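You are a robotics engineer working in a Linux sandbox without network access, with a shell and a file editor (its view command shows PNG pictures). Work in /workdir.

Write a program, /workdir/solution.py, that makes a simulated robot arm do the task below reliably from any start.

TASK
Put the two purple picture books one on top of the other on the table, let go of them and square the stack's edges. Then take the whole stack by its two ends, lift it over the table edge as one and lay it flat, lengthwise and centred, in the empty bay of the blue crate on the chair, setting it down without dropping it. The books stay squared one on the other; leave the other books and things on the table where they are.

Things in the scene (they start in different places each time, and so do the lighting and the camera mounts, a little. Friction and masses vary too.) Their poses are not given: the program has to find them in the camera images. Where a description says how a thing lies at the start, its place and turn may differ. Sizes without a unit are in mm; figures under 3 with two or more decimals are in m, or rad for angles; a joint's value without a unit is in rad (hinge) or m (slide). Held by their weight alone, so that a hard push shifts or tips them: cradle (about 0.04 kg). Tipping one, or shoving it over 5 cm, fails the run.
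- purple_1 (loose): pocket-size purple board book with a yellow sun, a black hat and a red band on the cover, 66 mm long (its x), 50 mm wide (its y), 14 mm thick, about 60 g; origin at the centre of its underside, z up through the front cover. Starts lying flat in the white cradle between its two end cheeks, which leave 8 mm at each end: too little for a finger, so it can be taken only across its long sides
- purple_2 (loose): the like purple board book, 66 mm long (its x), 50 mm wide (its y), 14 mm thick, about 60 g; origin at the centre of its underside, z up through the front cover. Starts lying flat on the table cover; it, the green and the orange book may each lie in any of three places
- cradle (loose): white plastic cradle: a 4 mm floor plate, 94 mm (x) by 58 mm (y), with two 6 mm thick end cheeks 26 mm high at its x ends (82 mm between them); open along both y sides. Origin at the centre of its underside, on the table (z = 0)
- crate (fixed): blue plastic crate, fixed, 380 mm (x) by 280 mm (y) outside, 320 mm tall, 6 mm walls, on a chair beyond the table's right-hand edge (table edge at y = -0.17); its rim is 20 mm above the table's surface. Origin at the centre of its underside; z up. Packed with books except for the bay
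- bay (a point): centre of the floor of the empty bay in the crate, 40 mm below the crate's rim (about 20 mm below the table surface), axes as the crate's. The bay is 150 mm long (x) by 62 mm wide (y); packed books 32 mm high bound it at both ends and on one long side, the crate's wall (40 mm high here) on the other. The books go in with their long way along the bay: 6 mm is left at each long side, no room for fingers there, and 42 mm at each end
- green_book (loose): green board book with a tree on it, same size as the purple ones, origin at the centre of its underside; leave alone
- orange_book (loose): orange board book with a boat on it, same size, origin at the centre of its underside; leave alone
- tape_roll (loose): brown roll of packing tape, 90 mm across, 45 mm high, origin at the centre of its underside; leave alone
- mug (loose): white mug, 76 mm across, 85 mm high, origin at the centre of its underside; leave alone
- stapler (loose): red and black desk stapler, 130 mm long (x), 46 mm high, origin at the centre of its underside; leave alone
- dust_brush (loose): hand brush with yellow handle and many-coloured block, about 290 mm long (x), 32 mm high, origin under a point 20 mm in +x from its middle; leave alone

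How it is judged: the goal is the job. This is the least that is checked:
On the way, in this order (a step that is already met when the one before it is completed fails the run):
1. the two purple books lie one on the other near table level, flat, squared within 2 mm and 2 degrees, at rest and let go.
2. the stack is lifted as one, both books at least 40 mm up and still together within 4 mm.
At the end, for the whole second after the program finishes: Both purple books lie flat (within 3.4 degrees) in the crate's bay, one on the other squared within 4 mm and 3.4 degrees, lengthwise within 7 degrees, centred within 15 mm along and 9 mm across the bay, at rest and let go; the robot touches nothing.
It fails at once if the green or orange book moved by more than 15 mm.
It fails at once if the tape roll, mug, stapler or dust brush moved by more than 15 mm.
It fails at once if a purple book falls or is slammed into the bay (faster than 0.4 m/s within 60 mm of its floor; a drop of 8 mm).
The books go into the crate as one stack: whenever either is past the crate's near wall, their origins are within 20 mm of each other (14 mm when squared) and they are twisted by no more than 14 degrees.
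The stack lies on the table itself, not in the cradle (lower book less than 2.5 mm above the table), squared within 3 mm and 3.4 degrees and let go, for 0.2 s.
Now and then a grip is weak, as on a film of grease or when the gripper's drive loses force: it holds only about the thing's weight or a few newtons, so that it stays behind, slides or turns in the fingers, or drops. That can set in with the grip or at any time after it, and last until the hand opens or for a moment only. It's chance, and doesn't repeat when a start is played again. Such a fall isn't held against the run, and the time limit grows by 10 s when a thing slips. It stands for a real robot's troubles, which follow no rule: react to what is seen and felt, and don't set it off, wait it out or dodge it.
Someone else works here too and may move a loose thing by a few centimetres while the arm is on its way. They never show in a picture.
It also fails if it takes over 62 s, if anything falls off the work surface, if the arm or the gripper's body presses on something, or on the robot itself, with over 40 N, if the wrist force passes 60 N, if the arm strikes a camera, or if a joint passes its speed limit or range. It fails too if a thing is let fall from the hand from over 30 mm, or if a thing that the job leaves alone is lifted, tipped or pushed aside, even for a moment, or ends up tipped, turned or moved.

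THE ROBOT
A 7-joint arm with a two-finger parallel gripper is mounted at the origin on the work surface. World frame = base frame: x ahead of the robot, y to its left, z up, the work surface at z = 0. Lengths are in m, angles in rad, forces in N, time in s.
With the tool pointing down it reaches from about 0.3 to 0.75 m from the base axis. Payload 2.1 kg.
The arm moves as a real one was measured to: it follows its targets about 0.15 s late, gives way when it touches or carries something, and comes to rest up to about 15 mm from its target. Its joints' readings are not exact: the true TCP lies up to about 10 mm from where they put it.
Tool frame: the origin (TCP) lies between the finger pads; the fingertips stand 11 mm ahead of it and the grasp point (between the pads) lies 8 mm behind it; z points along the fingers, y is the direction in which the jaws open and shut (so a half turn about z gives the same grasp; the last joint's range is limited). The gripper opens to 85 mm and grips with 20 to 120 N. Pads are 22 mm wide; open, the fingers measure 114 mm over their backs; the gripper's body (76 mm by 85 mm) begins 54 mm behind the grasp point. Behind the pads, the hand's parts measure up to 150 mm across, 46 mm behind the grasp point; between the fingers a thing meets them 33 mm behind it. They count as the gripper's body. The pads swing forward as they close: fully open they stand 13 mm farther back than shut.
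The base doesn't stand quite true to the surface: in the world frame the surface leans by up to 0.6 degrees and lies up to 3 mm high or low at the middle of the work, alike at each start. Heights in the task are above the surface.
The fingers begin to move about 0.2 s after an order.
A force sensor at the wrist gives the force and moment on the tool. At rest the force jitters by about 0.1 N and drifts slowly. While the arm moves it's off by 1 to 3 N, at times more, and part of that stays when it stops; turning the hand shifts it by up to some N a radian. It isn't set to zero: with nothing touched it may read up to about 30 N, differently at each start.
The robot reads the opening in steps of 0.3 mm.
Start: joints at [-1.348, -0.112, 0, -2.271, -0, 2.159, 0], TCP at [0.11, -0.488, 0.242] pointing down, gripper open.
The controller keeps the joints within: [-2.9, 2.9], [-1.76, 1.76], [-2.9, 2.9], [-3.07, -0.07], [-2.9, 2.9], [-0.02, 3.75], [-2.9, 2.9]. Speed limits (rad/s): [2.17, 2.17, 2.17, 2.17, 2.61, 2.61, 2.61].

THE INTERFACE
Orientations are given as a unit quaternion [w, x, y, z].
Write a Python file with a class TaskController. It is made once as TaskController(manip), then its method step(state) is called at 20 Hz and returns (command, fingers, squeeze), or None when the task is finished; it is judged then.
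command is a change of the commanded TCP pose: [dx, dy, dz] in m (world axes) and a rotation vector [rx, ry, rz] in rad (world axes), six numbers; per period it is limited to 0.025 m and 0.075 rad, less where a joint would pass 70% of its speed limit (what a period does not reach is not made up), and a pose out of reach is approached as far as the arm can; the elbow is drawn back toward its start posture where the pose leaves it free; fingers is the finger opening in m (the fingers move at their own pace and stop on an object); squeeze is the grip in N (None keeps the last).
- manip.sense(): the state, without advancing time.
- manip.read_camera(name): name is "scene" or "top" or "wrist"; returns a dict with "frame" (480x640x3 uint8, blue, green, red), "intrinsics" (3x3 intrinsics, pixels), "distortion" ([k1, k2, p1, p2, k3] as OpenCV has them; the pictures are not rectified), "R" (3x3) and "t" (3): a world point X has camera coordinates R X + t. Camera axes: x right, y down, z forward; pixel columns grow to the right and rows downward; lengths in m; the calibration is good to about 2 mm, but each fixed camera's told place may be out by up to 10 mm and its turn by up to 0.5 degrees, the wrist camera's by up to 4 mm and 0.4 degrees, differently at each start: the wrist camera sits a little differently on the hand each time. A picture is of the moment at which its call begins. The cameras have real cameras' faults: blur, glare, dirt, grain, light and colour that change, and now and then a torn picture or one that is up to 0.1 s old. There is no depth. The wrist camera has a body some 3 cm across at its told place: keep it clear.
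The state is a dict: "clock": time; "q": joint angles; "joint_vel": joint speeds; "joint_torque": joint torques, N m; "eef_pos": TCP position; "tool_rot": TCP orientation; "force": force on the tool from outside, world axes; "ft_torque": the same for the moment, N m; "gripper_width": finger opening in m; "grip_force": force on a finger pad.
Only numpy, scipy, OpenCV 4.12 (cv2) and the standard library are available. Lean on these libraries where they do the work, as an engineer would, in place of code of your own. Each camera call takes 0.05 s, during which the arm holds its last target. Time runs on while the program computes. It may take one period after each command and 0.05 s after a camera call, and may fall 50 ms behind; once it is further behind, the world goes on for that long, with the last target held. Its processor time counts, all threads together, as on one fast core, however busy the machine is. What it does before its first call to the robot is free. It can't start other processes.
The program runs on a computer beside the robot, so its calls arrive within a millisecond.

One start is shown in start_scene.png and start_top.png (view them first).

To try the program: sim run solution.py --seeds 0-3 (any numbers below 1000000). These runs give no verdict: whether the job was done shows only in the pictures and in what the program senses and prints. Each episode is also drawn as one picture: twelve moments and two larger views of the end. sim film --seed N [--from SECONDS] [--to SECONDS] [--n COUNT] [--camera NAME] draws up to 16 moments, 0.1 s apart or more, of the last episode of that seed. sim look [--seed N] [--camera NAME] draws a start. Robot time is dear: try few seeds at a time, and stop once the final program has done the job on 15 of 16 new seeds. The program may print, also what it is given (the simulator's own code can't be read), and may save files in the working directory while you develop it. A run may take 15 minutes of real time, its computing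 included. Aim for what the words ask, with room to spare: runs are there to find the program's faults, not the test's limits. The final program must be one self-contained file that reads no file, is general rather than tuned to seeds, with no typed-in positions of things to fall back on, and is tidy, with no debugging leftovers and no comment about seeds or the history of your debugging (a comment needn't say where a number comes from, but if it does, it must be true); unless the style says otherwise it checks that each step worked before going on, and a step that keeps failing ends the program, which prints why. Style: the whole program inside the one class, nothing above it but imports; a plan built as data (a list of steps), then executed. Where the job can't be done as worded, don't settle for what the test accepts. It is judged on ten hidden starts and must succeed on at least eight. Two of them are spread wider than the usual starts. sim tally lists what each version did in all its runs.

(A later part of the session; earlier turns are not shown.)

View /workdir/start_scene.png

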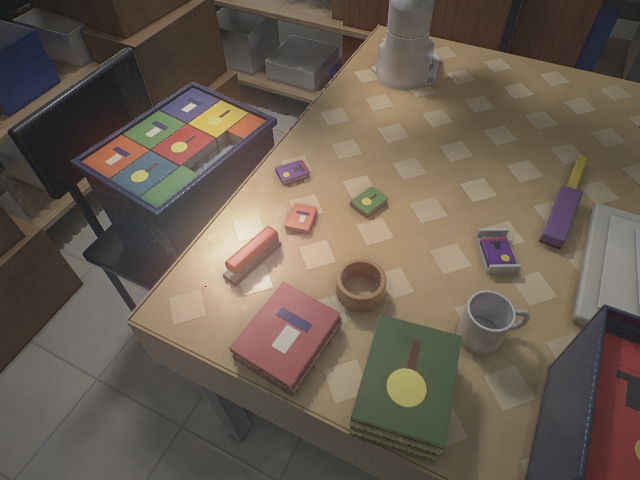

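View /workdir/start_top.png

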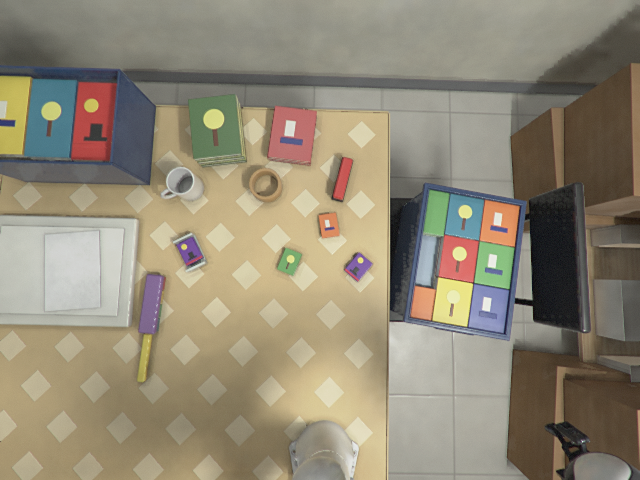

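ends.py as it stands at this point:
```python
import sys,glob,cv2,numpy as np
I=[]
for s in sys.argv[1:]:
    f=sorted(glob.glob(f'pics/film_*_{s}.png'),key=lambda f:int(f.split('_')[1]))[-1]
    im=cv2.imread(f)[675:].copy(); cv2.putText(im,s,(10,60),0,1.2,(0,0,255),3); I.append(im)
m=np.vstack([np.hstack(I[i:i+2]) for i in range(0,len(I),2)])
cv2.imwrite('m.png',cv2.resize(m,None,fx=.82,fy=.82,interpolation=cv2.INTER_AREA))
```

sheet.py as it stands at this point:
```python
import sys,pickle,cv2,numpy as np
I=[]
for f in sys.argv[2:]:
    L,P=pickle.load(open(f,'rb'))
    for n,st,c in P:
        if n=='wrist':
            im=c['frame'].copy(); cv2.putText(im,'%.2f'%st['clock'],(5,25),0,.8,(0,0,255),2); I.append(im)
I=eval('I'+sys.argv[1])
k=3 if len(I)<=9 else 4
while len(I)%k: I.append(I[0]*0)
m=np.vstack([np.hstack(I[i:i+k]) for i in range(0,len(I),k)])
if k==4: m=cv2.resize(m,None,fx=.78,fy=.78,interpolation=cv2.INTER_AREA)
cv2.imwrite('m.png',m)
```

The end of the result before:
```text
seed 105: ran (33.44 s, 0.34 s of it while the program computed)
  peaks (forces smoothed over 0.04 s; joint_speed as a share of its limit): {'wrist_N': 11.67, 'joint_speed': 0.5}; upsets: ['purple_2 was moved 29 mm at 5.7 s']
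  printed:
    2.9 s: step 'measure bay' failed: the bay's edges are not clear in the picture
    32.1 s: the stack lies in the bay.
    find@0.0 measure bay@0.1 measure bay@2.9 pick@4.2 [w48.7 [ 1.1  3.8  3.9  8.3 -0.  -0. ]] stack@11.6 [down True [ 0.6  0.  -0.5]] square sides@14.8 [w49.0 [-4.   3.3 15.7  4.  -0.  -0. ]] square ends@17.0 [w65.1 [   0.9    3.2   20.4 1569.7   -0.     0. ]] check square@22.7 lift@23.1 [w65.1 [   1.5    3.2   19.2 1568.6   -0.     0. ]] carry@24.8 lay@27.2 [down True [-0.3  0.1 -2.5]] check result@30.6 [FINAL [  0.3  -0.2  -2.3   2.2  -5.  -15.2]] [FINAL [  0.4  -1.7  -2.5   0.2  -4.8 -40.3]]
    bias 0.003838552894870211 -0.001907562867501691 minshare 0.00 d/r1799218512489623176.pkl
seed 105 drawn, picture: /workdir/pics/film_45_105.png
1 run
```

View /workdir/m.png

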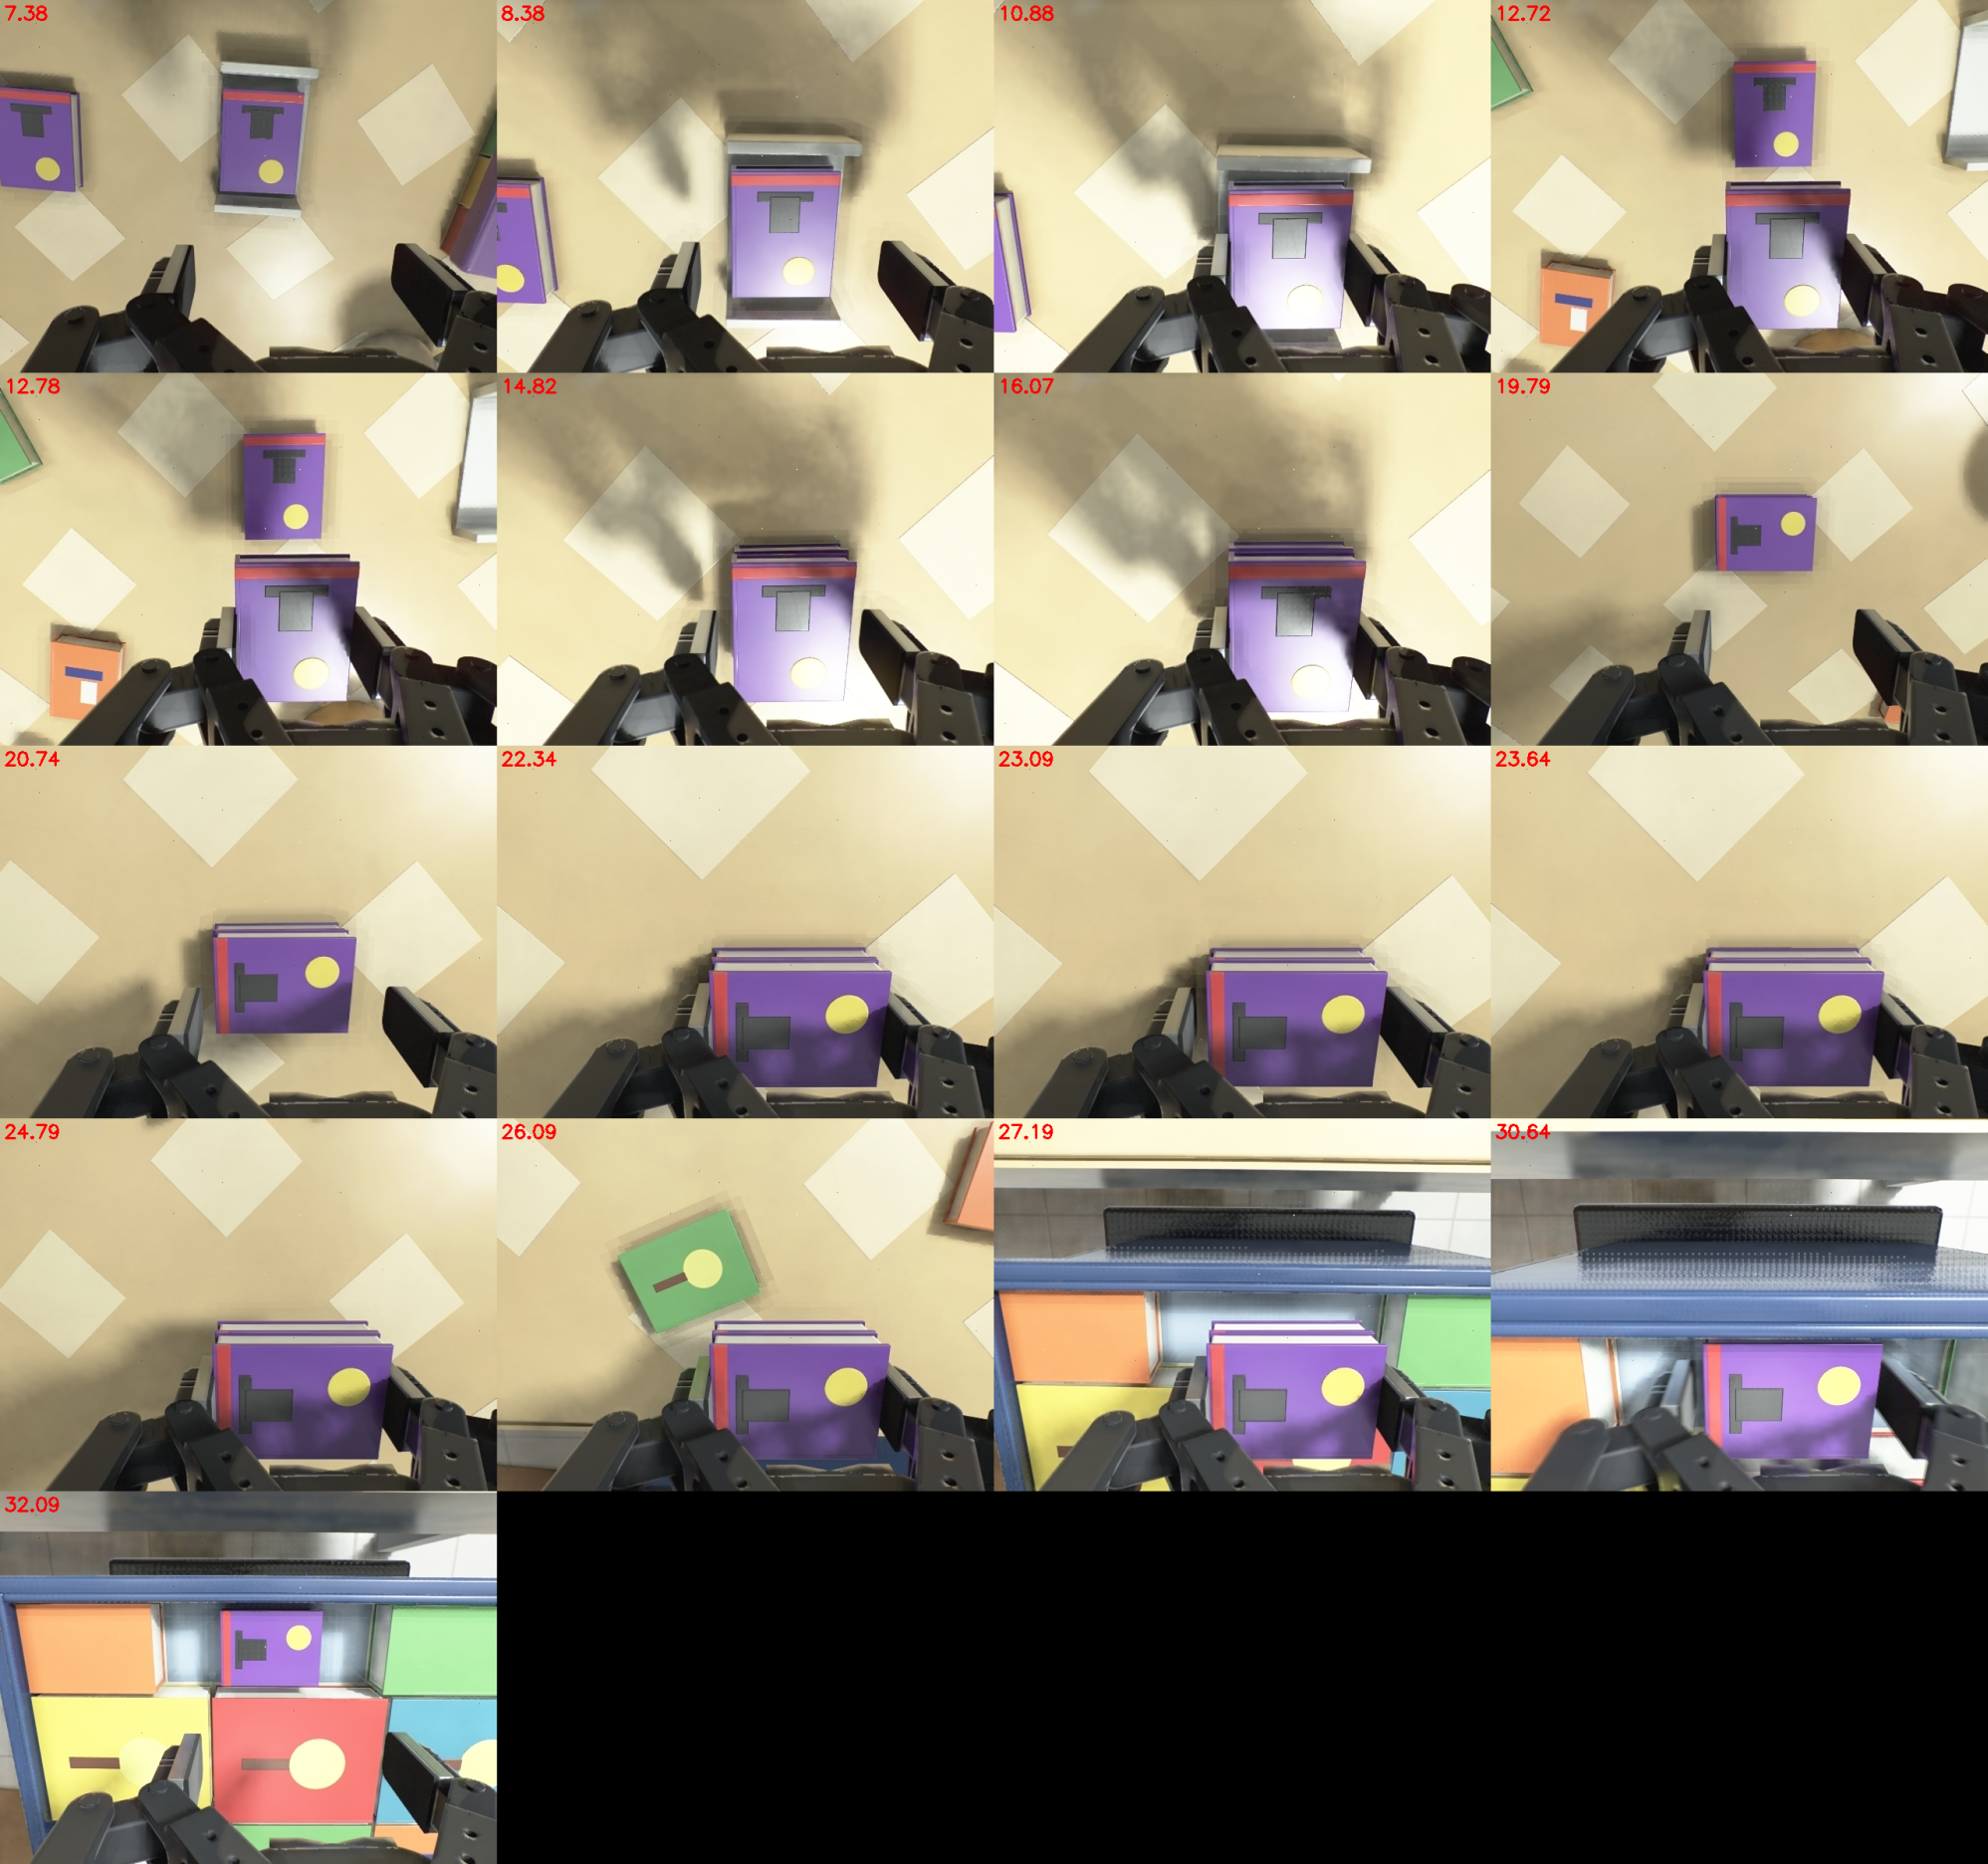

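```bash
cd /workdir && md5sum solution.py; sim run solution.py --seeds 108-113 | grep -v drawn; python3 ends.py 108 109 110 111 112 113
```

View /workdir/m.png

```text
10723df41dd14626f50f27ae29364540  solution.py
seed 108: ran (37.04 s, 0.19 s of it while the program computed)
  peaks (forces smoothed over 0.04 s; joint_speed as a share of its limit): {'wrist_N': 12.64, 'joint_speed': 0.66}; upsets: ['purple_2 was moved 27 mm at 3.8 s']
  printed:
    35.7 s: the stack lies in the bay.
seed 109: ran (36.73 s, 0.28 s of it while the program computed)
  peaks (forces smoothed over 0.04 s; joint_speed as a share of its limit): {'wrist_N': 10.17, 'joint_speed': 0.48}
  printed:
    3.0 s: step 'measure bay' failed: the bay's edges are not clear in the picture
    35.4 s: the stack lies in the bay.
seed 110: ran (41.16 s, 0.46 s of it while the program computed)
  peaks (forces smoothed over 0.04 s; joint_speed as a share of its limit): {'wrist_N': 10.53, 'joint_speed': 0.5}
  printed:
    11.0 s: step 'pick' failed: the load slipped out of the fingers
    36.4 s: step 'check result' failed: the stack does not lie flat and centred in the bay
    39.8 s: the stack lies in the bay.
seed 111: ran (32.78 s, 0.23 s of it while the program computed)
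  peaks (forces smoothed over 0.04 s; joint_speed as a share of its limit): {'wrist_N': 11.73, 'joint_speed': 0.48}
  printed:
    31.4 s: the stack lies in the bay.
seed 112: ran (34.97 s, 0.47 s of it while the program computed)
  peaks (forces smoothed over 0.04 s; joint_speed as a share of its limit): {'wrist_N': 12.52, 'joint_speed': 0.65}
  printed:
    33.6 s: the stack lies in the bay.
seed 113: ran (32.38 s, 0.23 s of it while the program computed)
  peaks (forces smoothed over 0.04 s; joint_speed as a share of its limit): {'wrist_N': 11.96, 'joint_speed': 0.61}
  printed:
    31.0 s: the stack lies in the bay.
6 run
```

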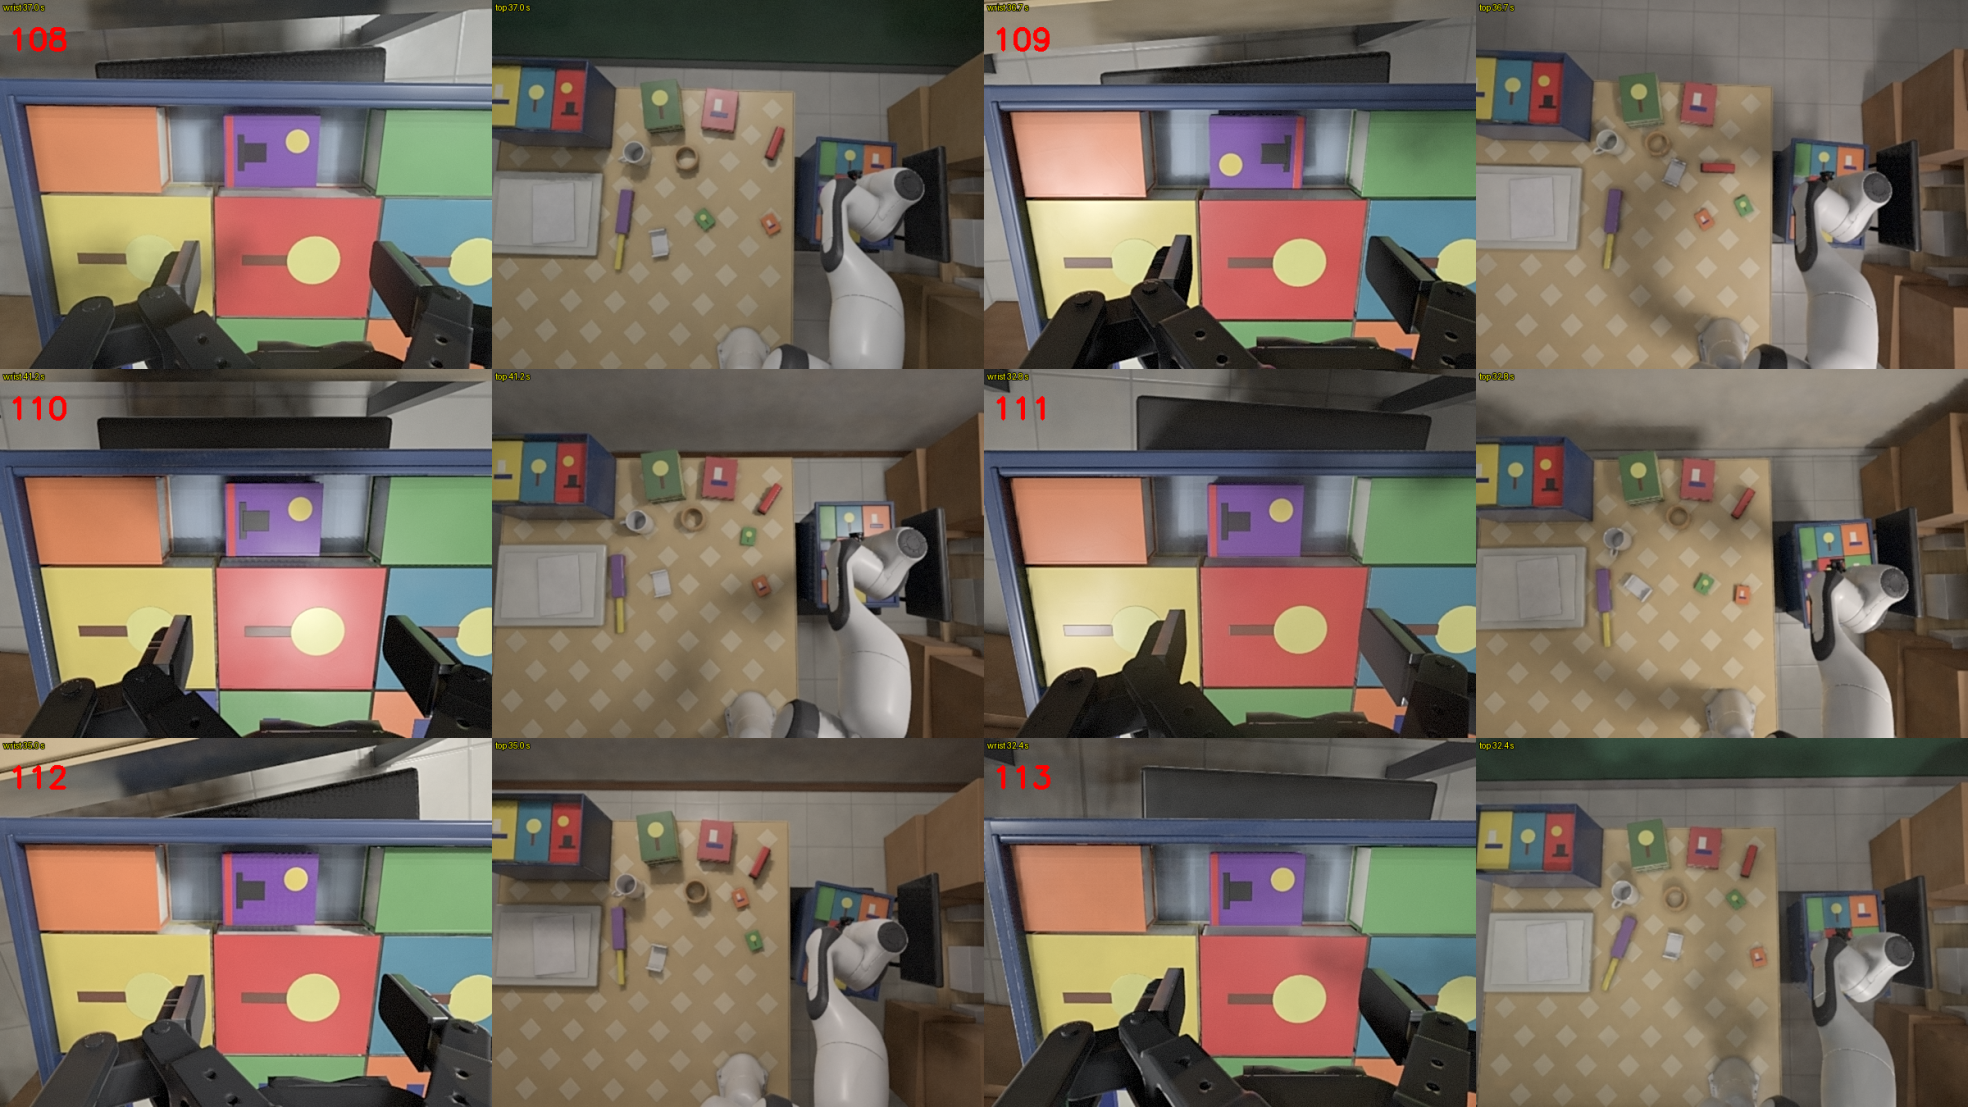

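```bash
cd /workdir && sim film --seed 110 --from 33.5 --to 40.5 --n 12 --camera wrist; sim tally | tail -3
```

```text
picture: /workdir/pics/part_1_110.png
version 22, dev.py: 1 runs, on seeds 105; peak wrist force 10 N, highest fall 0 mm, largest shift of a thing to be left alone 0 mm
version 23, dev.py: 1 runs, on seeds 105; peak wrist force 12 N, highest fall 0 mm, largest shift of a thing to be left alone 0 mm
version 24, solution.py as it stands: 6 runs, on seeds 108-113; peak wrist force 13 N, highest fall 3 mm, largest shift of a thing to be left alone 1 mm
```

View /workdir/pics/part_1_110.png

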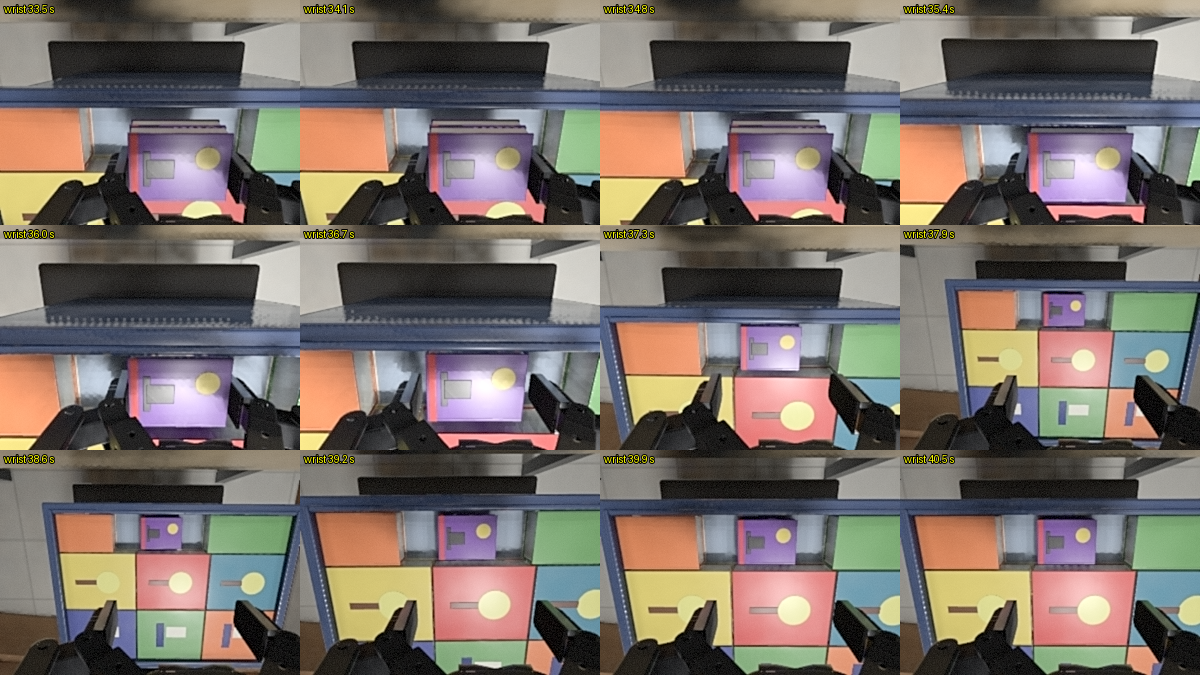

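```bash
cd /workdir && sim film --seed 109 --from 7 --to 22 --n 16 --camera wrist; sim film --seed 110 --from 8 --to 20 --n 16 --camera wrist
```

```text
picture: /workdir/pics/part_2_109.png
picture: /workdir/pics/part_3_110.png
```

View /workdir/pics/part_2_109.png

View /workdir/pics/part_3_110.png

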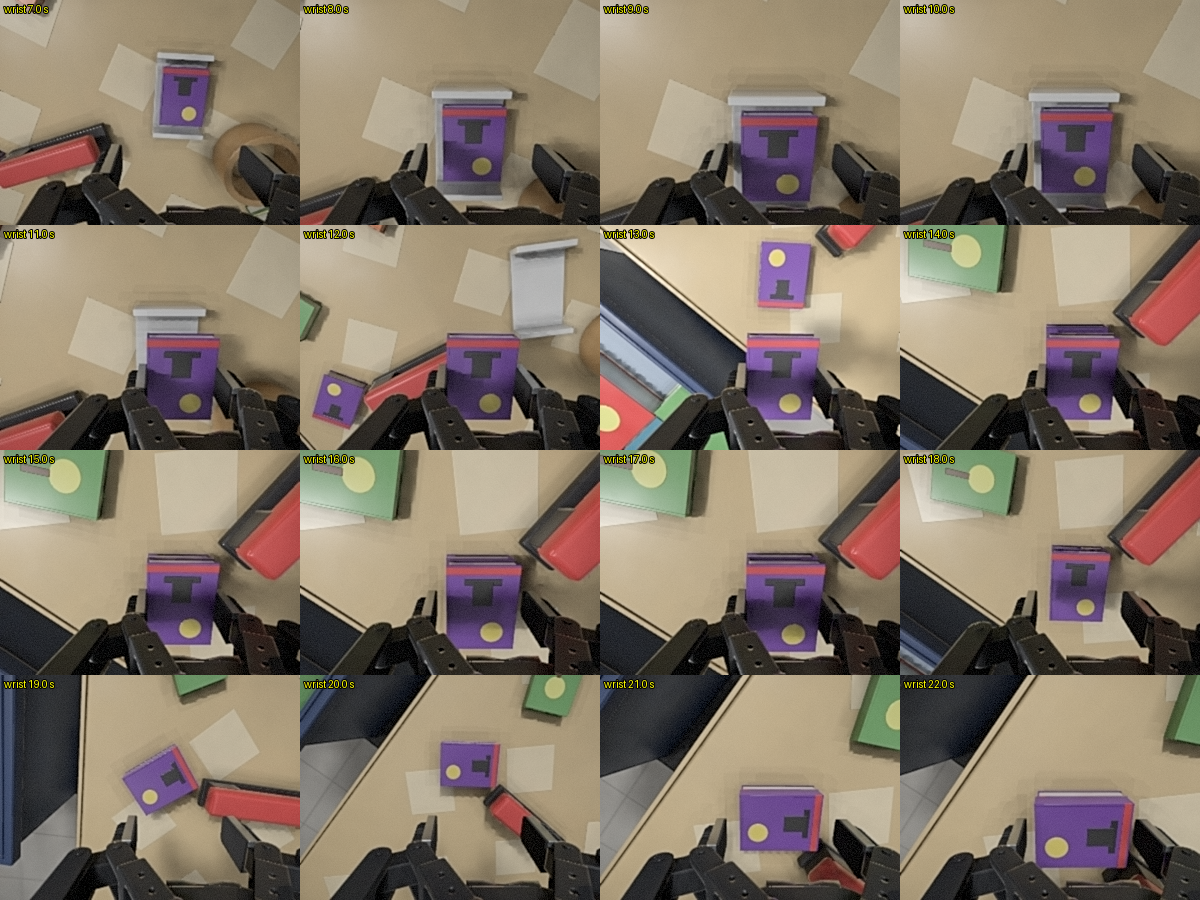

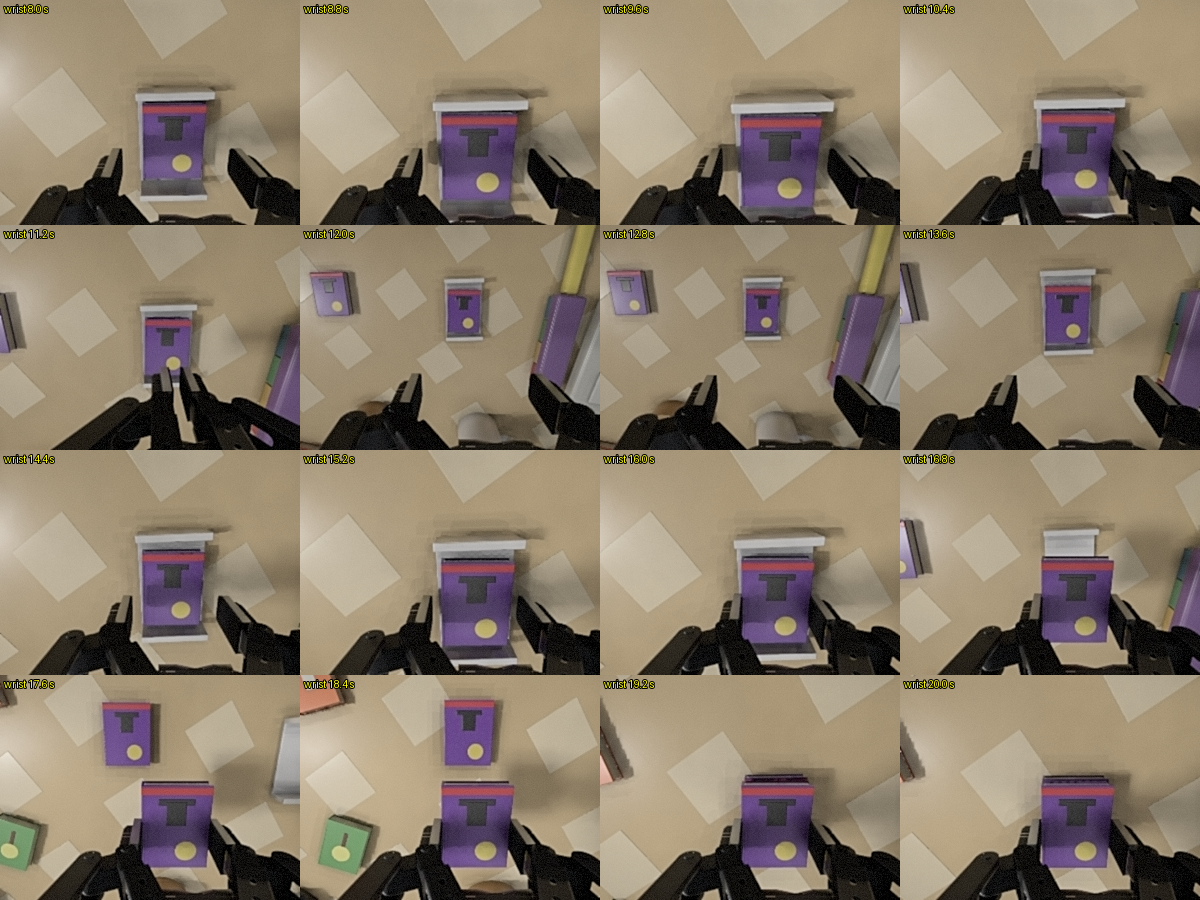

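```bash
cd /workdir && (cat solution.py wrap.txt; echo "# 109") > dev_r.py; sim run dev_r.py --seeds 109; sim tally | tail -2; python3 sheet.py '[8:20]' $(ls -t d/r* | head -1)
```

View /workdir/m.png

```text
seed 109: ran (36.52 s, 0.22 s of it while the program computed)
  peaks (forces smoothed over 0.04 s; joint_speed as a share of its limit): {'wrist_N': 10.37, 'joint_speed': 0.49}
  printed:
    3.0 s: step 'measure bay' failed: the bay's edges are not clear in the picture
    35.2 s: the stack lies in the bay.
    find@0.0 measure bay@0.1 measure bay@3.0 pick@4.2 [w48.7 [ 0.4  3.5  2.8 -7.1 -0.   0. ]] stack@11.2 [down True [ 0.5  0.1 -0.6]] square sides@15.5 [w49.0 [-2.1  3.4 14.3 -4.5 -0.  -0. ]] square ends@17.5 [w65.1 [   -1.7     3.6    19.2 -1566.8     0.      0. ]] check square@23.0 lift@23.4 [w65.1 [   -1.7     3.6    18.4 -1566.8     0.      0. ]] carry@25.1 lay@30.2 [down True [ 0.6 -0.3 -1.8]] check result@33.7 [FINAL [ 0.9  0.  -2.1 -2.9 -6.5 -9.8]] [FINAL [  1.8  -1.2  -2.4  -6.3 -19.4 -38. ]]
    bias 0.003547685338371055 -0.0011755665457965133 minshare 0.48 d/r1799218757757755594.pkl
seed 109 drawn, picture: /workdir/pics/film_52_109.png
1 run
version 24, solution.py as it stands: 6 runs, on seeds 108-113; peak wrist force 13 N, highest fall 3 mm, largest shift of a thing to be left alone 1 mm
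version 25, dev_r.py: 1 runs, on seeds 109; peak wrist force 10 N, highest fall 0 mm, largest shift of a thing to be left alone 0 mm
```

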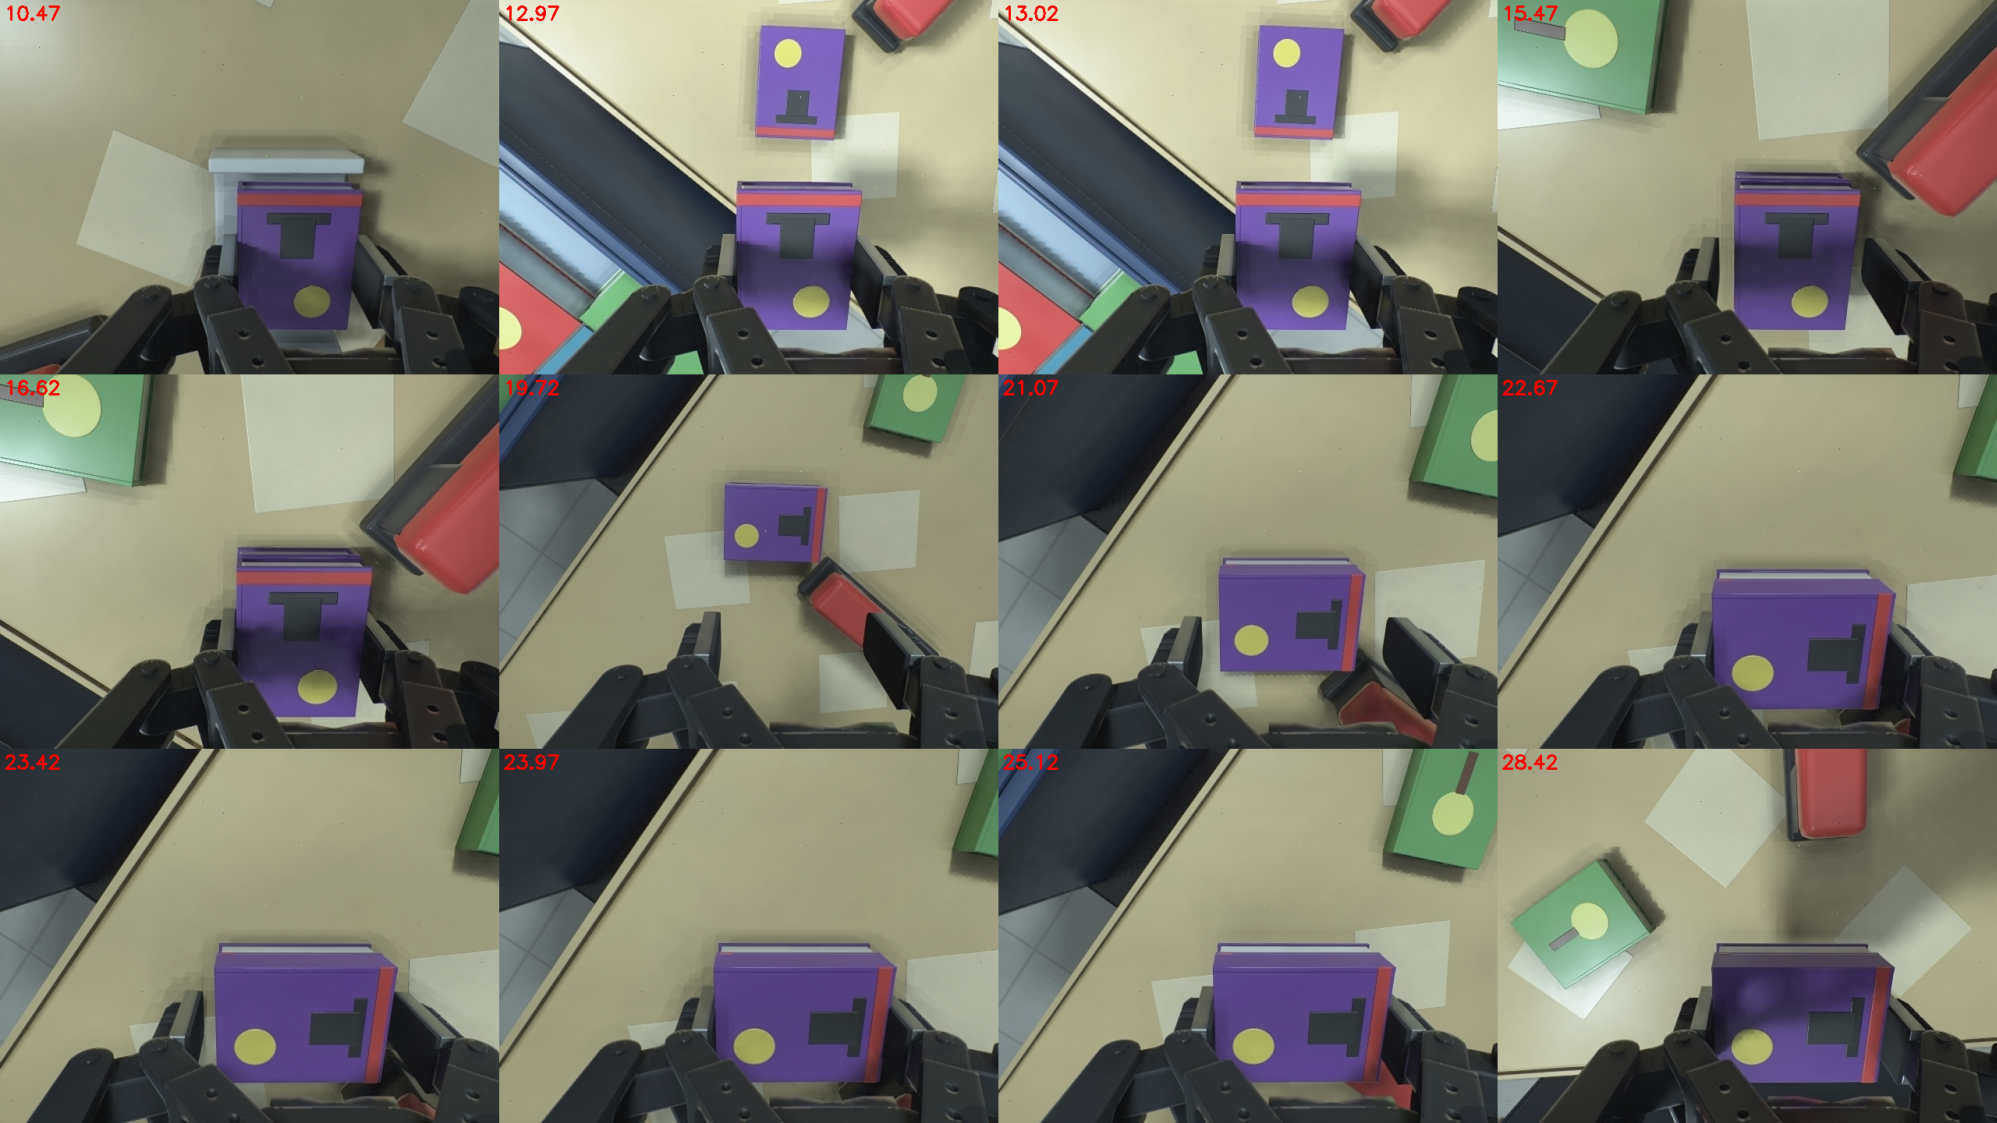

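```bash
cd /workdir && sim run solution.py --seeds 114-119 | grep -v drawn; python3 ends.py 114 115 116 117 118 119; sim tally | tail -2
```

View /workdir/m.png

```text
seed 114: ran (36.1 s, 0.25 s of it while the program computed)
  peaks (forces smoothed over 0.04 s; joint_speed as a share of its limit): {'wrist_N': 10.49, 'joint_speed': 0.49}
  printed:
    34.8 s: the stack lies in the bay.
seed 115: ran (34.23 s, 0.18 s of it while the program computed)
  peaks (forces smoothed over 0.04 s; joint_speed as a share of its limit): {'wrist_N': 9.75, 'joint_speed': 0.49}
  printed:
    3.0 s: step 'measure bay' failed: the bay's edges are not clear in the picture
    32.9 s: the stack lies in the bay.
seed 116: ran (35.38 s, 0.28 s of it while the program computed)
  peaks (forces smoothed over 0.04 s; joint_speed as a share of its limit): {'wrist_N': 9.58, 'joint_speed': 0.7}
  printed:
    34.0 s: the stack lies in the bay.
seed 117: ran (36.5 s, 0.2 s of it while the program computed)
  peaks (forces smoothed over 0.04 s; joint_speed as a share of its limit): {'wrist_N': 10.83, 'joint_speed': 0.53}; upsets: ['purple_2 was moved 29 mm at 4.5 s']
  printed:
    22.9 s: step 'lift' failed: the grip has gone weak
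    35.1 s: the stack lies in the bay.
seed 118: ran (34.62 s, 0.22 s of it while the program computed)
  peaks (forces smoothed over 0.04 s; joint_speed as a share of its limit): {'wrist_N': 10.6, 'joint_speed': 0.59}; upsets: ['purple_2 was moved 15 mm at 6.2 s']
  printed:
    33.3 s: the stack lies in the bay.
seed 119: ran (34.13 s, 0.23 s of it while the program computed)
  peaks (forces smoothed over 0.04 s; joint_speed as a share of its limit): {'wrist_N': 10.62, 'joint_speed': 0.51}; upsets: ['purple_2 was moved 27 mm at 3.8 s']
  printed:
    32.8 s: the stack lies in the bay.
6 run
version 24, solution.py as it stands: 12 runs, on seeds 108-119; peak wrist force 13 N, highest fall 3 mm, largest shift of a thing to be left alone 1 mm
version 25, dev_r.py: 1 runs, on seeds 109; peak wrist force 10 N, highest fall 0 mm, largest shift of a thing to be left alone 0 mm
```

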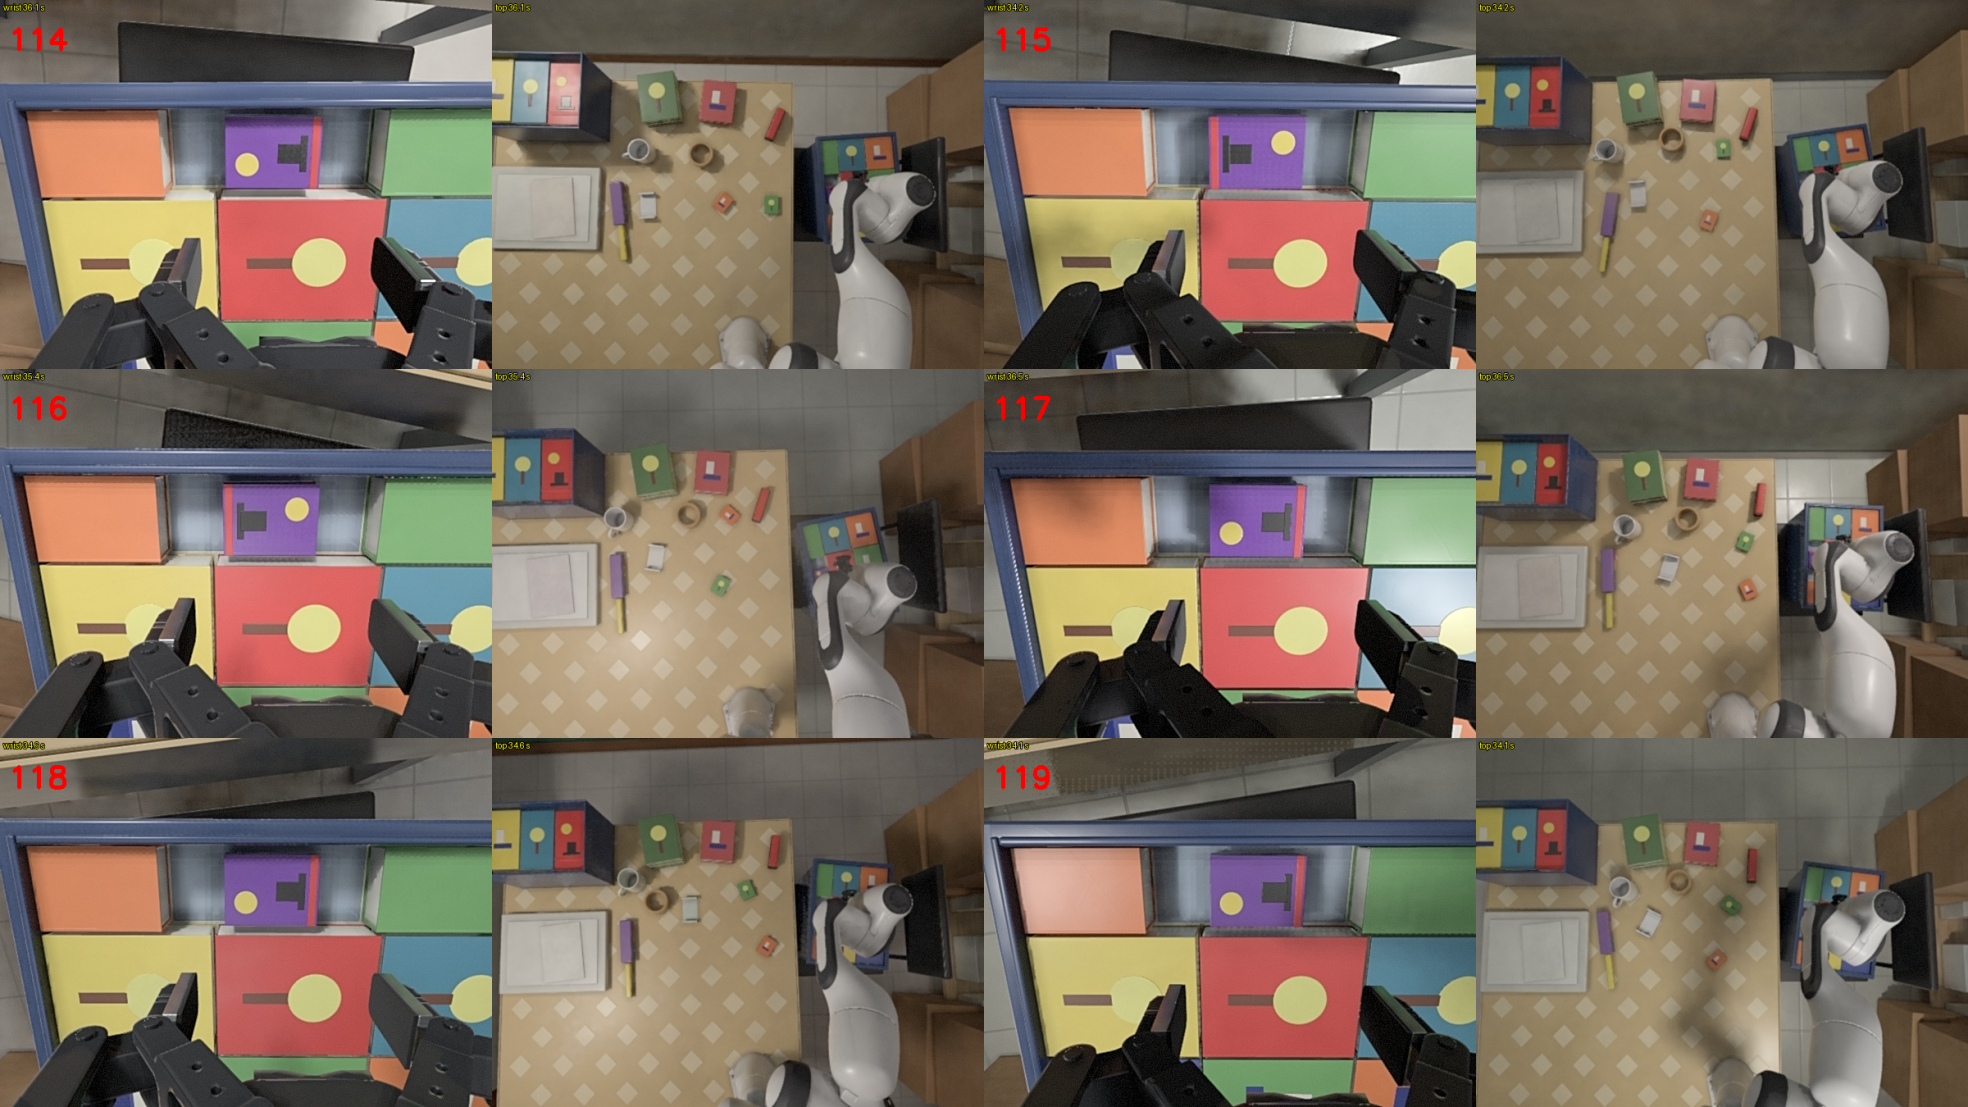

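```bash
cd /workdir && sim run solution.py --seeds 120-123 | grep -v drawn; python3 ends.py 120 121 122 123; sim tally | tail -7; md5sum solution.py; grep -n -i -E "seed|debug|todo|open\(|pickle" solution.py
```

View /workdir/m.png

```text
seed 120: ran (32.07 s, 0.27 s of it while the program computed)
  peaks (forces smoothed over 0.04 s; joint_speed as a share of its limit): {'wrist_N': 11.25, 'joint_speed': 0.51}
  printed:
    30.7 s: the stack lies in the bay.
seed 121: ran (34.94 s, 0.14 s of it while the program computed)
  peaks (forces smoothed over 0.04 s; joint_speed as a share of its limit): {'wrist_N': 10.65, 'joint_speed': 0.49}; upsets: ['purple_2 was moved 15 mm at 3.7 s']
  printed:
    33.6 s: the stack lies in the bay.
seed 122: ran (33.12 s, 0.23 s of it while the program computed)
  peaks (forces smoothed over 0.04 s; joint_speed as a share of its limit): {'wrist_N': 9.66, 'joint_speed': 0.5}; upsets: ['purple_2 was moved 25 mm at 4.3 s']
  printed:
    31.8 s: the stack lies in the bay.
seed 123: ran (35.92 s, 0.22 s of it while the program computed)
  peaks (forces smoothed over 0.04 s; joint_speed as a share of its limit): {'wrist_N': 12.1, 'joint_speed': 0.51}; upsets: ['purple_2 was moved 18 mm at 4.1 s']
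  printed:
    34.6 s: the stack lies in the bay.
4 run
version 19, dev_r.py: 1 runs, on seeds 26; peak wrist force 9 N, highest fall 0 mm, largest shift of a thing to be left alone 0 mm
version 20, dev_r.py: 1 runs, on seeds 27; peak wrist force 13 N, highest fall 0 mm, largest shift of a thing to be left alone 0 mm
version 21, solution.py: 8 runs, on seeds 100-107; peak wrist force 13 N, highest fall 0 mm, largest shift of a thing to be left alone 0 mm
version 22, dev.py: 1 runs, on seeds 105; peak wrist force 10 N, highest fall 0 mm, largest shift of a thing to be left alone 0 mm
version 23, dev.py: 1 runs, on seeds 105; peak wrist force 12 N, highest fall 0 mm, largest shift of a thing to be left alone 0 mm
version 24, solution.py as it stands: 16 runs, on seeds 108-123; peak wrist force 13 N, highest fall 3 mm, largest shift of a thing to be left alone 1 mm
version 25, dev_r.py: 1 runs, on seeds 109; peak wrist force 10 N, highest fall 0 mm, largest shift of a thing to be left alone 0 mm
10723df41dd14626f50f27ae29364540  solution.py
```

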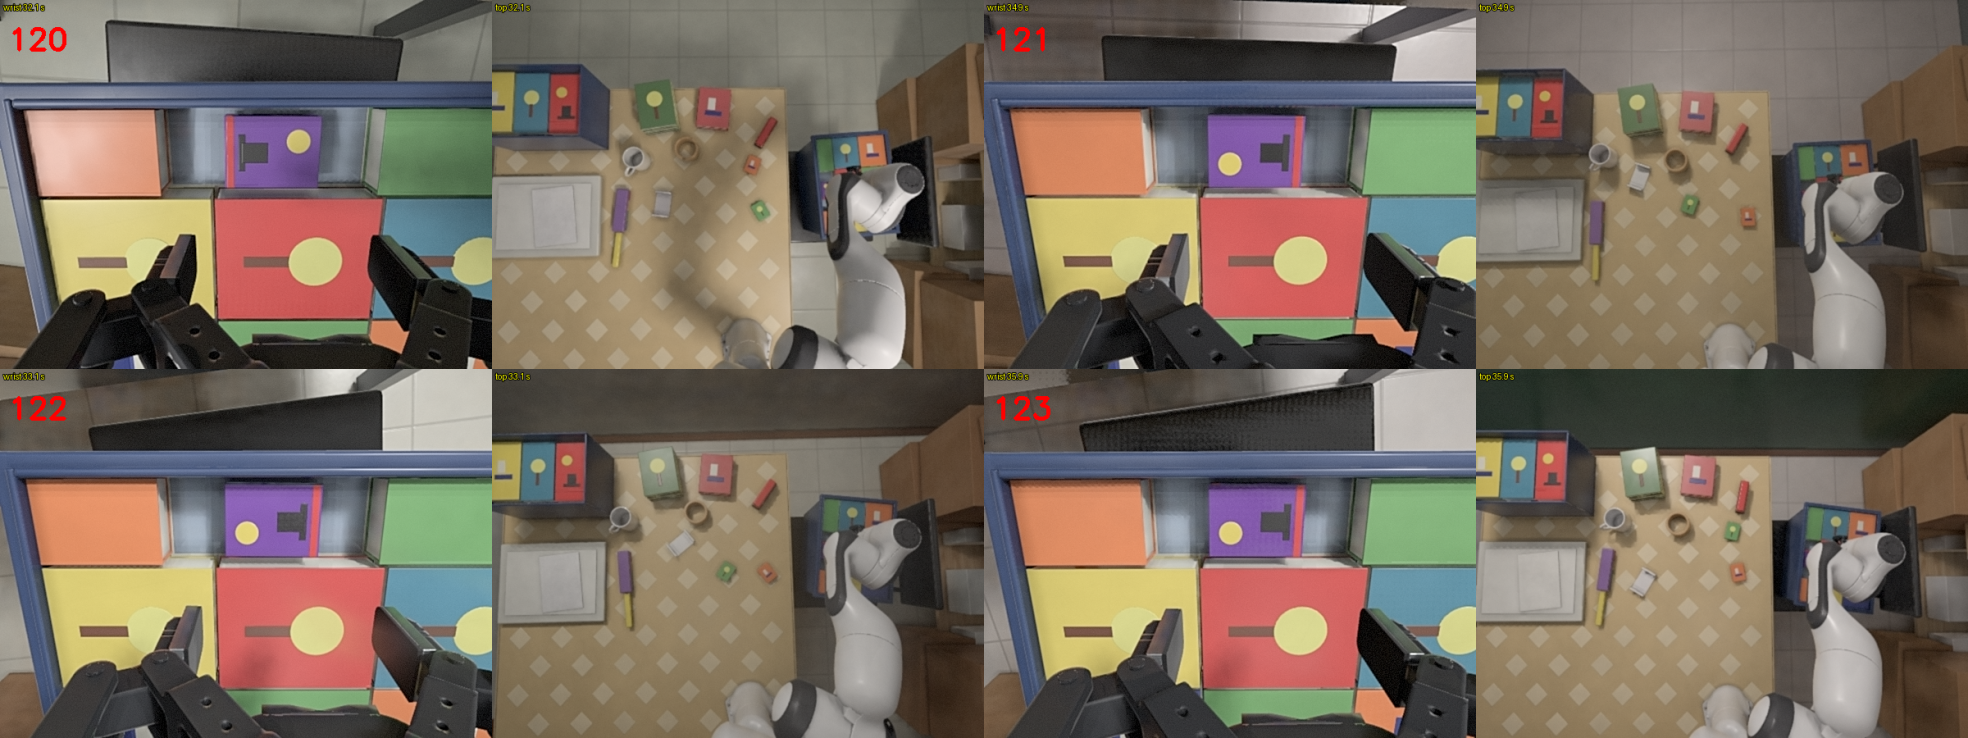

